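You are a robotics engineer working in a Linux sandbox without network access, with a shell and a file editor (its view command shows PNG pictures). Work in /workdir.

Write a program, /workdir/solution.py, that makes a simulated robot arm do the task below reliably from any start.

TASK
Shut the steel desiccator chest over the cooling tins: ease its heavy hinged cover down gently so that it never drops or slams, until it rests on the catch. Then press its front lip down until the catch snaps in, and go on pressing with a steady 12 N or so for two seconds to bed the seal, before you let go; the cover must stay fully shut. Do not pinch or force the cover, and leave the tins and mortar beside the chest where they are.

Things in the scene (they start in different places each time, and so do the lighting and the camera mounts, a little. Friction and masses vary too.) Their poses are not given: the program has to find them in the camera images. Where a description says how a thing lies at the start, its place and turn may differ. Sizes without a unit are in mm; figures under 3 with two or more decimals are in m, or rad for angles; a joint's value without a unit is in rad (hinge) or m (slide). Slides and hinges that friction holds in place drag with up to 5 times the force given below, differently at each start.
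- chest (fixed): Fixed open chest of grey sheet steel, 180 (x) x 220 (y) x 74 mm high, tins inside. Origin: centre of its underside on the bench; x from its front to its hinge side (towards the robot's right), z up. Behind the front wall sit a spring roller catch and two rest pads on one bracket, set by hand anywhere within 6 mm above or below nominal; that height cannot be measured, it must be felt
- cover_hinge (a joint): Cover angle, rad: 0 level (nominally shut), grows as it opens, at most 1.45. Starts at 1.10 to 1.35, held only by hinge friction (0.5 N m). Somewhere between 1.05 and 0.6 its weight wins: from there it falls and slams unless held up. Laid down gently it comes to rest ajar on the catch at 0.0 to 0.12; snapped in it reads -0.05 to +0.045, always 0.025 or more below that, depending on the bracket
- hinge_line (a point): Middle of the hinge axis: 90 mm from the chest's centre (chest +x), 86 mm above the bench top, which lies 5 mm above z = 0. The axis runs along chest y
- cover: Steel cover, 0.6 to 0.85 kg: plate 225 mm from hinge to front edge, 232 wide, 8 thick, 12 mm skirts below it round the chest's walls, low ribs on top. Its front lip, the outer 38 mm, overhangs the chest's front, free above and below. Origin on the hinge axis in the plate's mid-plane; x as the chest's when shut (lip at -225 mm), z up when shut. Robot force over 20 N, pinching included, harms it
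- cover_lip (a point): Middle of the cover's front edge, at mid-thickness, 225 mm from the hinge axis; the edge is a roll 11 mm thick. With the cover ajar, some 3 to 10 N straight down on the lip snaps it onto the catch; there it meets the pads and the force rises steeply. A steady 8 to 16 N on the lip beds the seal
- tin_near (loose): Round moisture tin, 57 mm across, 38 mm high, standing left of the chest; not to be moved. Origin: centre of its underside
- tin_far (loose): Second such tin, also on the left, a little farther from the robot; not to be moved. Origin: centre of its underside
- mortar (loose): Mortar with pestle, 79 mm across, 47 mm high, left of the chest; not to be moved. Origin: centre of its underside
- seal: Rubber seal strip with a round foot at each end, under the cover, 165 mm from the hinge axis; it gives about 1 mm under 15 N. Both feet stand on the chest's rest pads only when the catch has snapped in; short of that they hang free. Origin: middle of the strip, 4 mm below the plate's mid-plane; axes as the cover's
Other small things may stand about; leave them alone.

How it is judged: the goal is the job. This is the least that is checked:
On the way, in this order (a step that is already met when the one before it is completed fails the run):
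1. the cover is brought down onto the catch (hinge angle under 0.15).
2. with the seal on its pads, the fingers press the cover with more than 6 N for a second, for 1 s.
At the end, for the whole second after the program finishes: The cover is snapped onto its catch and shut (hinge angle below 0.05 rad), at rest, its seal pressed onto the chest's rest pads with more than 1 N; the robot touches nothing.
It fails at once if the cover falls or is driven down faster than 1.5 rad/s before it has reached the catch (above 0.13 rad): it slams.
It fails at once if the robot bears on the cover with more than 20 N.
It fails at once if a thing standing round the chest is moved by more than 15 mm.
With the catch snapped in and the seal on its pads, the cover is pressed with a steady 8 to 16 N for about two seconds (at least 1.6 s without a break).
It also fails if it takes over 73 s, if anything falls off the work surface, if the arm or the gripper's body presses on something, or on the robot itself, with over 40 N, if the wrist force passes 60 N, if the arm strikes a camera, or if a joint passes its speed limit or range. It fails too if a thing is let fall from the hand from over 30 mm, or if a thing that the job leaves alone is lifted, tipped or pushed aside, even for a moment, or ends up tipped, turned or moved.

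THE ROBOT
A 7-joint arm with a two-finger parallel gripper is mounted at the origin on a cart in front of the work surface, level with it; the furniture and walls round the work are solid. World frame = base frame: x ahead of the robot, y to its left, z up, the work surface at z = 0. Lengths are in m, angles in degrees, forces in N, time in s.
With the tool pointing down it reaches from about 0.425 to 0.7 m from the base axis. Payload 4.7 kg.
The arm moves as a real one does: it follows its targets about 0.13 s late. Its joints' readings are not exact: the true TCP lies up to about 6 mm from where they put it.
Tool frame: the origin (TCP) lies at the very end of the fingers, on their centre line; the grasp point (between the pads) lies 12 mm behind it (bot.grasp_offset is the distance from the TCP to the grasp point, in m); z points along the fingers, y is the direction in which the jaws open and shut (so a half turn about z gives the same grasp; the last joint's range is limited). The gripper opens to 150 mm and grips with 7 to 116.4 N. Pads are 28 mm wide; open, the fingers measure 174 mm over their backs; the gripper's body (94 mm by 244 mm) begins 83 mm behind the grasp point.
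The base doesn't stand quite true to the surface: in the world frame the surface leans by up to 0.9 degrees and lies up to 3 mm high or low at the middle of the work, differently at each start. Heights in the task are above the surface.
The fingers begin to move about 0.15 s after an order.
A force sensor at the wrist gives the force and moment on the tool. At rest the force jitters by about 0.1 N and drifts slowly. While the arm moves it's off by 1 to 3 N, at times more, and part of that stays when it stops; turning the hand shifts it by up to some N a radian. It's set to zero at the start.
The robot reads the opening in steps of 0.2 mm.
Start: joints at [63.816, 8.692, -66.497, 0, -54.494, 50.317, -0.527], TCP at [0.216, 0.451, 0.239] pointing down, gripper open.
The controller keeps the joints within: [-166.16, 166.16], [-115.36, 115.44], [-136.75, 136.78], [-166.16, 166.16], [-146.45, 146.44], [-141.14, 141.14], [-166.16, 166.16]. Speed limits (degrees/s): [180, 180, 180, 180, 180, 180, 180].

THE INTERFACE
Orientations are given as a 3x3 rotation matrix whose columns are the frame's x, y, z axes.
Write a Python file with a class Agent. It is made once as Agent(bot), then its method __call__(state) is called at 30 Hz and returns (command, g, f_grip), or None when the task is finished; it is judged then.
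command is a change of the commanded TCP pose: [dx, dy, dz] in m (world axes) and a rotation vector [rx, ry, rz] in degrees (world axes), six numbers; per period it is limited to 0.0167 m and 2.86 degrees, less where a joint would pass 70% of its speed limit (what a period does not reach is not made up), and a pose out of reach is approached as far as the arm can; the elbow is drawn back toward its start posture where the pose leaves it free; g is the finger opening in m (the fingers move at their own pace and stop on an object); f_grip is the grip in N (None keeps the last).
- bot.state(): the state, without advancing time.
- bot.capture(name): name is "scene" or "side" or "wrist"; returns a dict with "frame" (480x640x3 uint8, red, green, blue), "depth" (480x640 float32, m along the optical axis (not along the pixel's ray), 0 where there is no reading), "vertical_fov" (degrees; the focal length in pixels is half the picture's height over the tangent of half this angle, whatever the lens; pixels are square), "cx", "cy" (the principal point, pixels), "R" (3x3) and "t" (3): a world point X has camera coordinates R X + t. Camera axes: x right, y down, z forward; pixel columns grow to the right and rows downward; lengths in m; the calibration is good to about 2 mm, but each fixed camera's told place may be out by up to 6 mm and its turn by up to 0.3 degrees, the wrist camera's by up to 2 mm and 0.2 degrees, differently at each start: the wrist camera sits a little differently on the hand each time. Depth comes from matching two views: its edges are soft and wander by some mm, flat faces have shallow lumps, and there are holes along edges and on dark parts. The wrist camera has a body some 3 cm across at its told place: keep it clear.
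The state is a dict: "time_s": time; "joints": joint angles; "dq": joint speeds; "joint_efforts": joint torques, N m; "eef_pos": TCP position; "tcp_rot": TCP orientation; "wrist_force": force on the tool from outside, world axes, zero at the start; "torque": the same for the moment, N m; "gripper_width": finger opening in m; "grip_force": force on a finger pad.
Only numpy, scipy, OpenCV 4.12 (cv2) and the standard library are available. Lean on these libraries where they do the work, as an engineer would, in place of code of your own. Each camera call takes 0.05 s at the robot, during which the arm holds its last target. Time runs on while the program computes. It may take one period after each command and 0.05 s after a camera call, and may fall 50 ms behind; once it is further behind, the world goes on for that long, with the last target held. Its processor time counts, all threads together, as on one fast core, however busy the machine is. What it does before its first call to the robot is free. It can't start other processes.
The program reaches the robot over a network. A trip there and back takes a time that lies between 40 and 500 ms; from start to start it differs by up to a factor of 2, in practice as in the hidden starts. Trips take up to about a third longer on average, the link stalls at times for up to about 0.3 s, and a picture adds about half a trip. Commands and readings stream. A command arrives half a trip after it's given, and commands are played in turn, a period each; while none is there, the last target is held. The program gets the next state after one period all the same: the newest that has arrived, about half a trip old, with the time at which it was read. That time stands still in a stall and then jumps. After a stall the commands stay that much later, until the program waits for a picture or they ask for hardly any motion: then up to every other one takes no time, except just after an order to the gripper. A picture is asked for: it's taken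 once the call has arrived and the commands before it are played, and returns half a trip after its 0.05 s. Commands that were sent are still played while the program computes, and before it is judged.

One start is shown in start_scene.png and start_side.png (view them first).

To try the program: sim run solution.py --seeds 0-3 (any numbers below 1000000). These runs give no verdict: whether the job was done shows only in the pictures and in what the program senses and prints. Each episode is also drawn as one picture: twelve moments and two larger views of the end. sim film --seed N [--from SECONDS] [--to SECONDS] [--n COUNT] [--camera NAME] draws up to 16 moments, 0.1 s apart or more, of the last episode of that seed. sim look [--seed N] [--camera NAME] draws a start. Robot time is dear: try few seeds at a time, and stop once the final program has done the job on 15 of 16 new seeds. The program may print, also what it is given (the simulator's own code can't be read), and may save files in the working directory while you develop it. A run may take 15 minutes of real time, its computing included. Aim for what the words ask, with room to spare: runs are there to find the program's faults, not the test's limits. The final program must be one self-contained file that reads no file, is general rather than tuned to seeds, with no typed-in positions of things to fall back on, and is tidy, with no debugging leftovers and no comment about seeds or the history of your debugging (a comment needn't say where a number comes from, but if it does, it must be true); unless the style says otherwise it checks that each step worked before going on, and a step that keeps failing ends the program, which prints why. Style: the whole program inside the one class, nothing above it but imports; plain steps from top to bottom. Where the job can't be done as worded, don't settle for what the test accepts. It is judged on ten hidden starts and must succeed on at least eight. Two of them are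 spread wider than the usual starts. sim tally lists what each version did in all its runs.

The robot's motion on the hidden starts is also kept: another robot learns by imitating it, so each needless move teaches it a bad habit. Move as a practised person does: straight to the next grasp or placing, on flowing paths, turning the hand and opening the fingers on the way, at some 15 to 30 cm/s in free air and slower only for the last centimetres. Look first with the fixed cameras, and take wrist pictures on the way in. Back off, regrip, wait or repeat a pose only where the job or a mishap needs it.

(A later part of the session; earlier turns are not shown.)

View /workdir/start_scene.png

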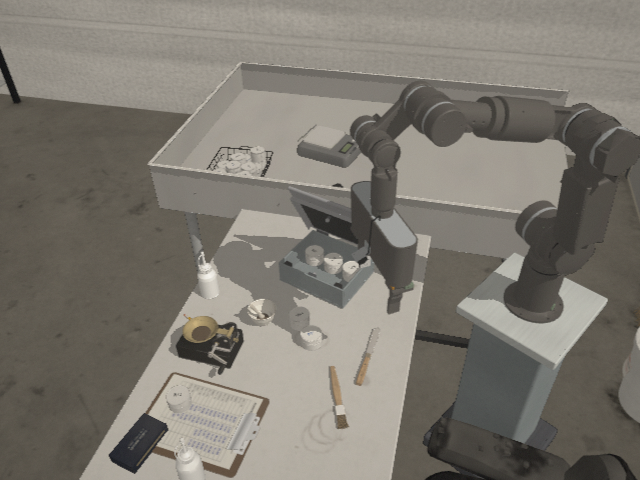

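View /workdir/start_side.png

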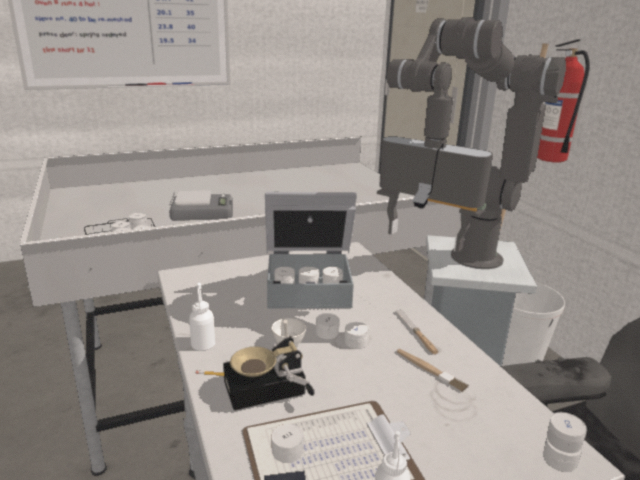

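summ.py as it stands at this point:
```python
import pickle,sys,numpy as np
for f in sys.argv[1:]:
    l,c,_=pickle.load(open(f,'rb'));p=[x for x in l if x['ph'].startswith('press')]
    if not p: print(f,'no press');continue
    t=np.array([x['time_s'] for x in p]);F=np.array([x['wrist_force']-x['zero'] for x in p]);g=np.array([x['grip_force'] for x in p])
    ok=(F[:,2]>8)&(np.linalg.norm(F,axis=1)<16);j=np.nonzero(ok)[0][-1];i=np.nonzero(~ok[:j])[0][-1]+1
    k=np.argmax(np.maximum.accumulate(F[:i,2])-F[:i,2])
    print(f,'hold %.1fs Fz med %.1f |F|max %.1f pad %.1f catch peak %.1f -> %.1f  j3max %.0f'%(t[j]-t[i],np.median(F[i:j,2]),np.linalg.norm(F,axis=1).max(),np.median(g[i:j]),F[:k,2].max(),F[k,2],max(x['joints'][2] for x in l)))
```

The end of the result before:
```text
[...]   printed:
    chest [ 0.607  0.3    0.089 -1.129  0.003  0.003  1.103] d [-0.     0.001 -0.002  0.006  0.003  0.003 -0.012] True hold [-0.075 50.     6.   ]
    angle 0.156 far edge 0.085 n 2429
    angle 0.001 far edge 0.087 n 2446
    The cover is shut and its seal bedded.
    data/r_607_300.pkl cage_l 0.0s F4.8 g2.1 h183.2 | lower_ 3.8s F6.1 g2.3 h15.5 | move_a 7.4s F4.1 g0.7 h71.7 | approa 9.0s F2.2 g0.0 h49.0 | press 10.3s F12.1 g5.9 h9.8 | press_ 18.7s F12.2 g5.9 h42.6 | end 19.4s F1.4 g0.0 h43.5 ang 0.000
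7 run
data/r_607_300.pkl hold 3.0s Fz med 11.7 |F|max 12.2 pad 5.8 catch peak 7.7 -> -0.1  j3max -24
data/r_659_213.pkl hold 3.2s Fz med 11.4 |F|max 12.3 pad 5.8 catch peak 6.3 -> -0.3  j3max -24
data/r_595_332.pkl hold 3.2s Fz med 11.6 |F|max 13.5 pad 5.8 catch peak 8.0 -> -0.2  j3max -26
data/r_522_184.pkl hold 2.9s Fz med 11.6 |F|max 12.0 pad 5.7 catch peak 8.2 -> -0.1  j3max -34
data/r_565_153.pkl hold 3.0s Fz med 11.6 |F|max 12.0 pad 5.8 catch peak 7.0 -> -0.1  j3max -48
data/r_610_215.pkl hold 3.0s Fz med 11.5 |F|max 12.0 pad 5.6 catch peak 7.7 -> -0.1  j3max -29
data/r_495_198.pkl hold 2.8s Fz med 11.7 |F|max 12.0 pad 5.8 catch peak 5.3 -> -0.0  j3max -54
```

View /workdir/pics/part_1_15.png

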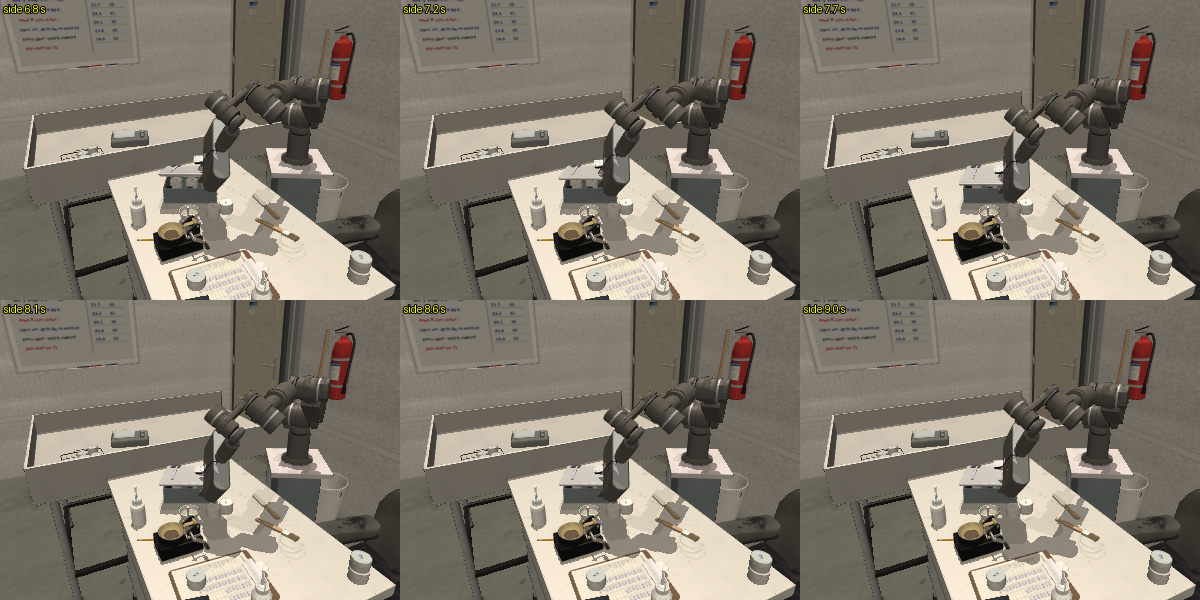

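```bash
cd /workdir; sim run dev.py --seeds 107-113 | grep -v drawn; python3 summ.py $(ls -t data/r_*|head -7); sim run solution.py --seeds 114-115
```

```text
seed 107: ran (19.57 s, 0.07 s of it while the program computed)
  peaks (forces smoothed over 0.04 s; joint_speed as a share of its limit): {'wrist_N': 14.33, 'joint_speed': 0.23}
  printed:
    chest [ 0.522  0.216  0.087 -1.146 -0.008 -0.017  1.331] d [-0.008 -0.004 -0.004  0.032 -0.008 -0.017  0.02 ] True hold [ 0. 50.  0.]
    angle 0.155 far edge 0.117 n 1820
    angle 0.022 far edge 0.116 n 1749
    The cover is shut and its seal bedded.
    data/r_522_216.pkl cage_l 0.0s F7.1 g0.0 h197.7 | lower_ 3.9s F6.5 g1.9 h13.1 | move_a 8.1s F3.9 g0.7 h72.0 | approa 9.6s F1.5 g0.0 h46.9 | press 10.8s F11.9 g5.8 h15.8 | press_ 17.3s F12.0 g5.8 h62.4 | end 18.1s F1.3 g0.0 h66.0 ang 0.022
seed 108: ran (19.94 s, 0.07 s of it while the program computed)
  peaks (forces smoothed over 0.04 s; joint_speed as a share of its limit): {'wrist_N': 11.96, 'joint_speed': 0.26}
  printed:
    chest [ 0.572  0.206  0.09  -1.411  0.003  0.009  1.287] d [-0.     0.001 -0.001  0.026  0.003  0.009 -0.026] True hold [-0.075 50.     0.   ]
    angle 0.136 far edge 0.067 n 2609
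    angle -0.006 far edge 0.067 n 2608
    The cover is shut and its seal bedded.
    data/r_572_206.pkl cage_l 0.0s F4.3 g0.0 h195.7 | lower_ 3.7s F5.2 g1.8 h7.9 | move_a 7.7s F3.0 g0.0 h69.4 | approa 9.0s F1.5 g0.0 h45.5 | press 10.2s F12.4 g5.9 h9.5 | press_ 17.7s F12.4 g5.9 h58.2 | end 18.4s F1.2 g0.0 h60.3 ang -0.006
seed 109: ran (20.64 s)
  peaks (forces smoothed over 0.04 s; joint_speed as a share of its limit): {'wrist_N': 12.05, 'joint_speed': 0.27}
  printed:
    chest [ 0.528  0.265  0.096 -1.139 -0.018 -0.005  1.117] d [ 0.001 -0.001  0.005  0.016 -0.018 -0.005  0.   ] True hold [-0.05 50.    0.  ]
    angle 0.053 far edge 0.091 n 2432
    angle -0.030 far edge 0.089 n 2534
    The cover is shut and its seal bedded.
    data/r_528_265.pkl cage_l 0.0s F7.8 g3.0 h184.0 | lower_ 3.7s F5.2 g2.8 h8.8 | move_a 7.3s F2.6 g0.0 h71.4 | approa 8.7s F1.1 g0.0 h25.3 | press 10.3s F12.0 g5.9 h1.7 | press_ 18.3s F12.2 g6.1 h48.3 | end 19.1s F1.2 g0.0 h49.9 ang -0.030
seed 110: ran (21.02 s, 0.06 s of it while the program computed)
  peaks (forces smoothed over 0.04 s; joint_speed as a share of its limit): {'wrist_N': 11.46, 'joint_speed': 0.15}
  printed:
    chest [ 0.58   0.133  0.09  -0.881 -0.009  0.005  1.261] d [-0.     0.003 -0.001  0.001 -0.009  0.005 -0.015] True hold [ 0. 50.  0.]
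    angle 0.152 far edge 0.116 n 1995
    angle -0.005 far edge 0.117 n 1899
    The cover is shut and its seal bedded.
    data/r_580_133.pkl cage_l 0.0s F5.2 g0.0 h192.1 | lower_ 4.2s F5.8 g2.4 h10.5 | move_a 8.2s F4.8 g0.2 h70.5 | approa 9.6s F2.0 g0.0 h45.9 | press 10.7s F12.0 g5.7 h8.6 | press_ 18.6s F12.0 g5.7 h54.6 | end 19.4s F1.5 g0.0 h56.3 ang -0.005
seed 111: ran (21.0 s, 0.05 s of it while the program computed)
  peaks (forces smoothed over 0.04 s; joint_speed as a share of its limit): {'wrist_N': 11.9, 'joint_speed': 0.14}
  printed:
    chest [ 0.49   0.092  0.093 -1.325 -0.009 -0.009  1.335] d [-0.002  0.007  0.002  0.026 -0.009 -0.009  0.013] True hold [ 0. 50.  0.]
    angle 0.056 far edge 0.115 n 1847
    angle -0.026 far edge 0.116 n 1883
    The cover is shut and its seal bedded.
    data/r_490_92.pkl cage_l 0.0s F4.6 g0.0 h197.5 | lower_ 3.9s F6.3 g1.2 h10.1 | move_a 8.1s F2.9 g0.0 h71.8 | approa 9.6s F1.9 g0.0 h25.3 | press 11.0s F12.1 g5.9 h3.8 | press_ 18.6s F12.1 g5.9 h52.1 | end 19.4s F1.2 g0.0 h52.1 ang -0.026
seed 112: ran (20.28 s, 0.08 s of it while the program computed)
  peaks (forces smoothed over 0.04 s; joint_speed as a share of its limit): {'wrist_N': 11.65, 'joint_speed': 0.24}
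  printed:
    chest [ 0.595  0.273  0.087 -1.374 -0.022 -0.003  1.121] d [ 0.003  0.006 -0.004  0.015 -0.022 -0.003  0.018] True hold [-0.05 50.   20.  ]
    angle 0.083 far edge 0.113 n 1959
    angle -0.005 far edge 0.114 n 1921
    The cover is shut and its seal bedded.
    data/r_595_273.pkl cage_l 0.0s F5.4 g2.2 h185.0 | lower_ 3.7s F4.4 g1.4 h12.7 | move_a 7.3s F3.6 g0.0 h73.3 | approa 8.8s F1.5 g0.0 h35.1 | press 10.1s F12.0 g5.8 h11.9 | press_ 18.0s F12.0 g5.8 h58.9 | end 18.8s F1.0 g0.0 h62.4 ang -0.005
seed 113: ran (21.98 s, 0.05 s of it while the program computed)
  peaks (forces smoothed over 0.04 s; joint_speed as a share of its limit): {'wrist_N': 11.59, 'joint_speed': 0.18}
  printed:
    chest [ 0.636  0.189  0.092 -0.654  0.005 -0.008  1.118] d [-0.008 -0.01   0.001 -0.007  0.005 -0.008 -0.03 ] True hold [ 0. 50.  0.]
    angle 0.156 far edge 0.117 n 1873
    angle -0.016 far edge 0.117 n 1722
    The cover is shut and its seal bedded.
    data/r_636_189.pkl cage_l 0.0s F4.7 g0.0 h182.4 | lower_ 4.0s F4.7 g1.7 h11.0 | move_a 7.6s F6.2 g0.0 h68.1 | approa 9.1s F2.6 g0.0 h47.6 | press 10.2s F11.8 g5.8 h5.2 | press_ 19.7s F11.8 g5.8 h51.2 | end 20.4s F0.9 g0.0 h55.0 ang -0.016
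7 run
data/r_595_273.pkl hold 3.7s Fz med 11.4 |F|max 12.0 pad 5.5 catch peak 7.3 -> -0.1  j3max -25
data/r_636_189.pkl hold 3.2s Fz med 11.4 |F|max 11.8 pad 5.7 catch peak 6.8 -> -0.1  j3max -57
data/r_490_92.pkl hold 2.9s Fz med 11.7 |F|max 12.1 pad 5.8 catch peak 5.7 -> -0.0  j3max -45
data/r_528_265.pkl hold 2.9s Fz med 11.7 |F|max 12.2 pad 5.8 catch peak 5.8 -> -0.1  j3max -25
data/r_580_133.pkl hold 2.8s Fz med 11.7 |F|max 12.0 pad 5.7 catch peak 7.3 -> -0.1  j3max -53
data/r_572_206.pkl hold 2.9s Fz med 11.8 |F|max 12.4 pad 5.7 catch peak 7.6 -> 0.2  j3max -19
data/r_522_216.pkl hold 3.0s Fz med 11.6 |F|max 12.0 pad 5.6 catch peak 8.7 -> -0.0  j3max -26
seed 114: ran (20.3 s, 0.05 s of it while the program computed)
  peaks (forces smoothed over 0.04 s; joint_speed as a share of its limit): {'wrist_N': 11.59, 'joint_speed': 0.17}
  printed:
    The cover is shut and its seal bedded.
seed 115: ran (21.72 s, 0.05 s of it while the program computed)
  peaks (forces smoothed over 0.04 s; joint_speed as a share of its limit): {'wrist_N': 11.78, 'joint_speed': 0.26}
  printed:
    The cover is shut and its seal bedded.
seed 114 drawn, picture: /workdir/pics/film_36_114.png
seed 115 drawn, picture: /workdir/pics/film_36_115.png
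2 run
```

```bash
cd /workdir; p=$(sim film --seed 109 --from 4.4 --to 5.9 --n 16 --camera side | awk '/picture/{print $NF}'); cp $p a.png; sim tally; sed -n 1,265p solution.py
```

View /workdir/pics/film_36_115.png

View /workdir/a.png

```text
version 1, grab.py: 6 runs, on seeds 0-5; peak wrist force 4 N, highest fall 0 mm, largest shift of a thing to be left alone 0 mm
version 2, explore.py: 2 runs, on seeds 3-4; peak wrist force 2 N, highest fall 0 mm, largest shift of a thing to be left alone 0 mm
version 3, dev.py: 3 runs, on seeds 0,2-3; peak wrist force 18 N, highest fall 0 mm, largest shift of a thing to be left alone 0 mm
version 4, dev.py: 3 runs, on seeds 0-1,4; peak wrist force 16 N, highest fall 0 mm, largest shift of a thing to be left alone 0 mm
version 5, dev.py: 6 runs, on seeds 10-15; peak wrist force 15 N, highest fall 0 mm, largest shift of a thing to be left alone 0 mm
version 6, dev.py: 14 runs, on seeds 100-113; peak wrist force 15 N, highest fall 0 mm, largest shift of a thing to be left alone 0 mm
version 7, solution.py as it stands: 2 runs, on seeds 114-115; peak wrist force 12 N, highest fall 0 mm, largest shift of a thing to be left alone 0 mm
import itertools

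import numpy as np
from scipy import ndimage
from scipy.interpolate import BPoly
from scipy.optimize import least_squares
from scipy.spatial import cKDTree
from scipy.spatial.transform import Rotation, Slerp


class Agent:
    """Shuts the chest: the lip rides down loosely between the fingers, then is pressed home.

    The chest frame has its origin in the middle of the hinge line and the chest's axes.
    A chest estimate is [x, y, z, yaw, pitch, roll, cover angle]. Units: m, rad, N, s.
    """

    DT = 1 / 30
    HINGE_HEIGHT = 0.091
    LIP = 0.225             # hinge axis to the centre of the rolled edge
    ROLL = 0.0055           # radius of the rolled edge
    PLAY = 0.003            # room left to the lip between the pads, so that it is not pinched
    ENTRY_GAP = 0.045       # finger opening for sliding over the lip
    PRESS_RADIUS = 0.203    # hinge axis to the TCP while pressing
    PRESS_FORCE = 12.0
    HIGHEST_SHUT = 0.045    # cover angle on the pads, with their bracket at its highest
    GRIP = 7.0
    SHOULDER = np.array([0, 0, 0.241])
    HAND_LENGTH = 0.362     # last bending joint to the TCP
    EASY_REACH = 0.78       # shoulder to that joint; the stretched arm makes 0.829

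    # Flat faces for the wrist camera: (on the cover, axis of the normal, low corner, high corner).
    FACES = {
        "bench": (False, 2, (-0.300, -0.100, -0.086), (-0.195, 0.100, -0.086)),
        "floor": (False, 2, (-0.140, -0.090, -0.075), (-0.100, 0.090, -0.075)),
        "front": (False, 0, (-0.180, -0.095, -0.075), (-0.180, 0.095, -0.025)),
        "back": (False, 0, (-0.005, -0.090, -0.060), (-0.005, 0.090, -0.025)),
        "side": (False, 1, (-0.145, 0.106, -0.065), (-0.100, 0.106, -0.022)),
        "lining": (True, 2, (-0.140, -0.085, -0.006), (-0.030, 0.085, -0.006)),
        "skirt": (True, 0, (-0.187, -0.095, -0.012), (-0.187, 0.095, -0.007)),
        "lip": (True, 2, (-0.216, -0.095, -0.004), (-0.195, 0.095, -0.004)),
    }

    class Failed(Exception):
        """A step could not be done."""

    def __init__(self, bot):
        self.bot = bot
        self.state = None
        self.forces = []
        self.steps = self.job()

    def __call__(self, state):
        self.fresh = self.state is None or state["time_s"] > self.state["time_s"]
        self.state = state
        if self.fresh:
            self.forces.append(state["wrist_force"])
        try:
            return next(self.steps, None)
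        except self.Failed as reason:
            print("Stopped:", reason)
            return None

    def job(self):
        self.gap = self.state["gripper_width"]
        self.adopt_measured_pose()
        points = self.find_chest()
        self.choose_hold(points)
        yield from self.cage_lip()
        yield from self.lower_cover()
        ajar = yield from self.move_above_lip()
        yield from self.press_home(ajar)
        print("The cover is shut and its seal bedded.")

    # ---- The steps, in order ----

    def find_chest(self):
        """Find the raised cover with the fixed cameras; returns all that they see."""
        for _ in range(3):
            points = np.vstack([self.cloud("scene"), self.cloud("side")])
            high = points[(points[:, 2] > 0.15) & (points[:, 2] < 0.33) & (points[:, 0] > 0)]
            distance = np.hypot(high[:, 0], high[:, 1])
            on_hand = (abs(self.rot.inv().apply(high - self.pos))[:, :2] < (0.07, 0.14)).all(1)
            high = high[(distance > 0.3) & (distance < 1.0) & ~on_hand]
            cells = tuple(((high[:, :2] + 1) / 0.01).astype(int).T)
            counts = np.zeros((200, 200))
            np.add.at(counts, cells, 1)
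            labels = ndimage.label(counts >= 5, np.ones((3, 3)))[0][cells]
            sizes = np.bincount(labels)
            for label in np.argsort(-sizes):
                if label > 0 and sizes[label] > 500:
                    self.chest = self.chest_from_cover(high[labels == label])
                    if self.chest is not None:
                        return points
        raise self.Failed("the fixed cameras show no open cover")

    def choose_hold(self, points):
        """Choose the place along the lip and the hand's slope and lean, for reach and clearance."""
        local = self.to_local(points, self.chest)
        things = points[((local > (-0.5, -0.25, -0.06)) & (local < (-0.2, 0.15, 0.12))).all(1)]
        things = things[cKDTree(things).query_ball_point(things, 0.008, return_length=True) >= 4]
        things = 0.008 * np.unique(np.round(things / 0.008), axis=0)

        def cost(hold):
            self.along, self.slope, self.lean = hold
            poses = [self.view_pose()] + [self.hold_pose(a) for a in np.linspace(self.chest[6], 0, 5)]
            reach = max(np.linalg.norm(pos - rot.apply([0, 0, self.HAND_LENGTH]) - self.SHOULDER)
                        for pos, rot in poses)
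            pos, rot = poses[-1]
            slipped_out = pos + self.to_world([-0.025, 0, 0.015]) - self.chest[:3]
            near = np.vstack([things - pos, things - slipped_out]) @ rot.as_matrix()
            body = self.box_distance(near, (0, 0, -0.16), (0.047, 0.122, 0.065))
            finger = self.box_distance(near, (0, self.cage_gap(0) / 2 + 0.008, -0.045), (0.014, 0.008, 0.045))
            crowding = max(0.025 - body, 0) + max(0.025 - finger, 0)
            return (100 * max(reach - self.EASY_REACH, 0) + 60 * crowding
                    + 5 * abs(self.along) + 4 * self.lean + 3 * self.slope)

        holds = itertools.product(np.linspace(0, -0.075, 4), np.radians([50, 56, 62]), np.radians([0, 6, 12, 20]))
        self.along, self.slope, self.lean = min(holds, key=cost)

    def cage_lip(self):
        """Take a wrist picture on the way in, slide the fingers over the lip and narrow them."""
        for _ in range(3):
            pos, rot = self.view_pose()
            via = np.append((self.pos[:2] + pos[:2]) / 2, pos[2])
            self.gap = self.ENTRY_GAP
            for pose in self.curve([via, pos], rot, 0.2):
                yield self.command(*pose)
            yield from self.wait(0.1)
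            if not self.refine_chest(self.cloud("wrist", stride=3)):
                reason = "the wrist camera cannot make out the chest"
                continue
            yield from self.wait(self.DT)
            self.adopt_measured_pose()
            self.zero = self.state["wrist_force"]
            pos, rot = self.hold_pose(self.chest[6])
            entry = pos - rot.apply([0, 0, 0.07])
            for pose in self.curve([entry, (entry + pos) / 2, pos], rot, 0.09):
                if np.linalg.norm(self.load()) > 7:
                    break
                if np.linalg.norm(self.pos - pos) < 0.012:
                    self.gap = self.cage_gap(self.chest[6])
                yield self.command(*pose)
            else:
                for _ in range(45):
                    if (abs(self.state["gripper_width"] - self.gap) < 0.001
                            and np.linalg.norm(self.state["eef_pos"] - pos) < 0.01):
                        return
                    yield from self.wait(self.DT)
            reason = "the fingers do not go over the lip"
            self.gap = self.ENTRY_GAP
            for pose in self.curve([entry], rot, 0.1):
                yield self.command(*pose)
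        raise self.Failed(reason)

    def lower_cover(self):
        """Follow the lip's arc: the upper finger tips the cover over, the lower one carries it."""
        angles, rate = [self.chest[6]], 0.0
        while angles[-1] > 0.005:
            top_rate = np.interp(angles[-1], [0.005, 0.04, 0.12, 0.3], [0.07, 0.16, 0.18, 0.42])
            rate = min(rate + 0.8 * self.DT, top_rate)
            angles.append(angles[-1] - rate * self.DT)
        poses = [self.hold_pose(angle) for angle in angles]
        track = self.to_local(np.array([pos for pos, _ in poses]), self.chest)[:, ::2]
        widen = 0.0
        for angle, (pos, rot) in zip(angles, poses):
            if np.linalg.norm(self.load()) > 17:
                raise self.Failed("the cover resists being lowered")
            outward = self.to_world(self.on_arc(angle, 1)) - self.to_world(self.on_arc(angle, 0))
            if self.fresh:
                # Keep to the arc in spite of the play in the joints, but give way if the lip wedges.
                here = self.to_local(self.state["eef_pos"], self.chest)[::2]
                nearest = track[np.argmin(np.linalg.norm(track - here, axis=1))]
                wedging = self.load() @ outward - 5
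                drift = np.linalg.norm(nearest) - np.linalg.norm(here)
                widen += (0.002 * wedging if wedging > 0 else 1.2 * drift) * self.DT
                widen = np.clip(widen, -0.008, 0.008)
            self.gap = self.cage_gap(max(angle - 0.015, angles[-1]))
            yield self.command(pos + widen * outward, rot)

    def move_above_lip(self):
        """Slip the lower finger out, close the fingers above the lip; returns the cover's angle there."""
        start = self.to_local(self.pos, self.chest)
        above = np.array([-self.PRESS_RADIUS, self.along, start[2] + 0.062])
        way = [start + (-0.032, 0, 0), start + (-0.045, 0, 0.045), above]
        for pose in self.curve([self.to_world(point) for point in way], self.rot, 0.08):
            if self.to_local(self.pos, self.chest)[2] > above[2] - 0.01:
                self.gap = 0.0
            yield self.command(*pose)
        for _ in range(45):
            if self.state["gripper_width"] < 0.02:
                break
            yield from self.wait(self.DT)
        else:
            raise self.Failed("the fingers do not close above the lip")
        ajar = self.cover_angle()
        if ajar > 0.2:
            raise self.Failed("the cover has not come down to its catch")
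        return ajar

    def press_home(self, ajar):
        """Snap the catch in, bed the seal, let go and see that the cover has stayed down."""
        angle = ajar
        for snap_force in (self.PRESS_FORCE, 14.5, 16.0):
            yield from self.approach_lip(angle)
            yield from self.press(snap_force, 0.1)
            yield from self.press(self.PRESS_FORCE, 1.6)  # the arm takes some 0.4 s more to let go
            for pose in self.curve([self.pos + (0, 0, 0.06)], self.rot, 0.09):
                yield self.command(*pose)
            yield from self.wait(0.1)
            angle = self.cover_angle()
            if angle < min(ajar - 0.012, self.HIGHEST_SHUT + 0.02):
                return
        raise self.Failed("the catch does not snap in")

    # ---- Feeling ----

    def load(self):
        """Force on the hand, without the brief jolts that the arm's own motion makes."""
        return np.median(self.forces[-5:], axis=0) - self.zero

    def height(self):
        return self.to_local(self.state["eef_pos"], self.chest)[2]

    def contact_height(self, angle):
        """Height of the TCP when the closed fingers touch a cover at this angle."""
        lowest_corner = self.rot.apply([[-0.014, 0.008, 0], [0.014, 0.008, 0]])[:, 2].min()
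        return self.PRESS_RADIUS * np.tan(angle) + 0.004 - lowest_corner

    def sink(self, speed):
        """One period down along the lip's arc; the hand waits while no new readings come."""
        if self.height() < -0.02:
            raise self.Failed("no cover is felt under the fingers")
        here = self.to_local(self.pos, self.chest)
        down = np.array([-here[2] / self.PRESS_RADIUS, 0, -1])
        return self.command(self.to_world(here + down * speed * self.DT * self.fresh), self.rot)

    def approach_lip(self, angle):
        """Go down to just above the lip and zero the force sensor over the last, slow stretch."""
        yield from self.wait(self.DT)
        drop = self.height() - self.contact_height(angle) - 0.008
        for pose in self.curve([self.pos - (0, 0, drop)], self.rot, 0.06):
            yield self.command(*pose)
        self.forces.clear()
        while len(self.forces) < 15:
            yield self.sink(0.012)
        self.zero = np.median(self.forces, axis=0)

    def press(self, force, duration):
        """Hold the downward force near the one given for the duration, without a break.

        It is approached from below and then left alone: the joints' play makes reversing slow.
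        """
        above_pads = self.contact_height(self.HIGHEST_SHUT) + 0.004
        began = since = self.state["time_s"]
        while self.state["time_s"] - since < duration:
            if self.state["time_s"] - began > 25:
                raise self.Failed("the force on the lip does not settle")
            lacking = force - (self.state["wrist_force"] - self.zero)[2]
            if lacking > 1.5 and self.to_local(self.pos, self.chest)[2] > above_pads:
                yield self.sink(0.012)
            else:
                yield self.sink(np.interp(lacking, [-3, -1.5, 0.3, 1.5, 12], [-0.004, 0, 0, 0.0012, 0.005]))
            if not -2.5 < lacking < 1:
                since = self.state["time_s"]
```

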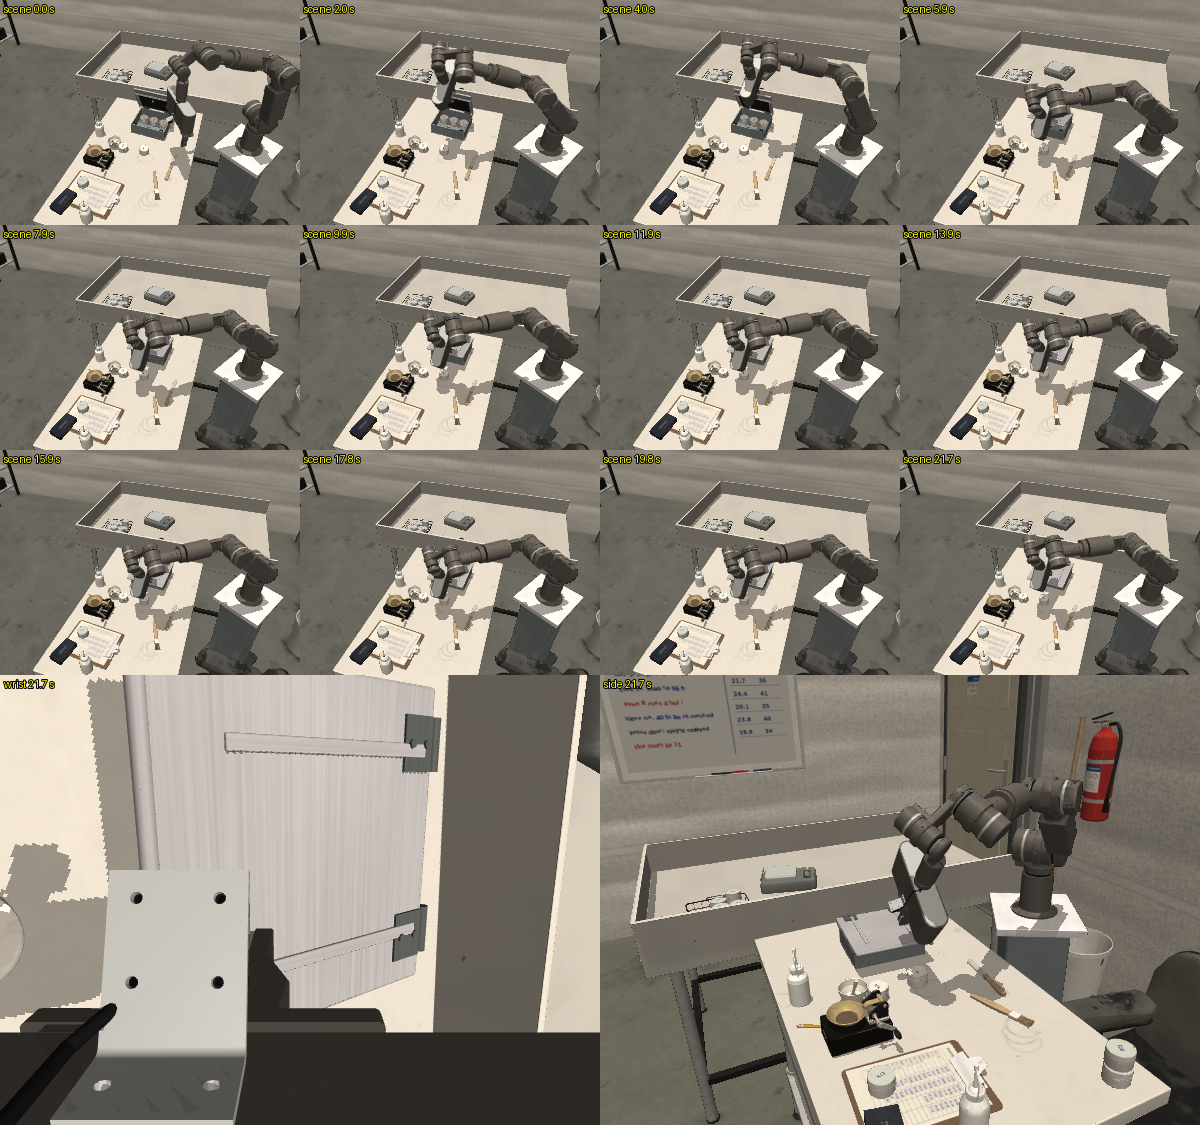

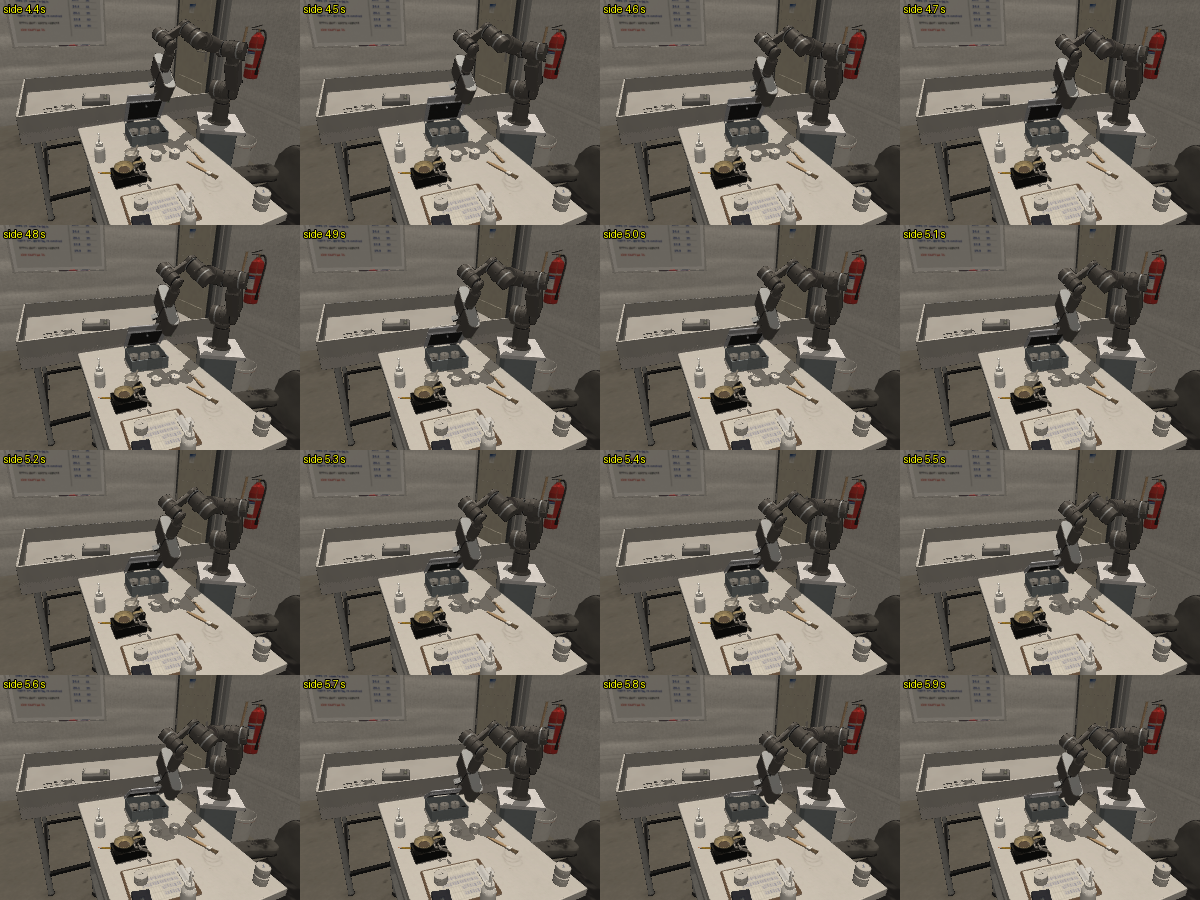

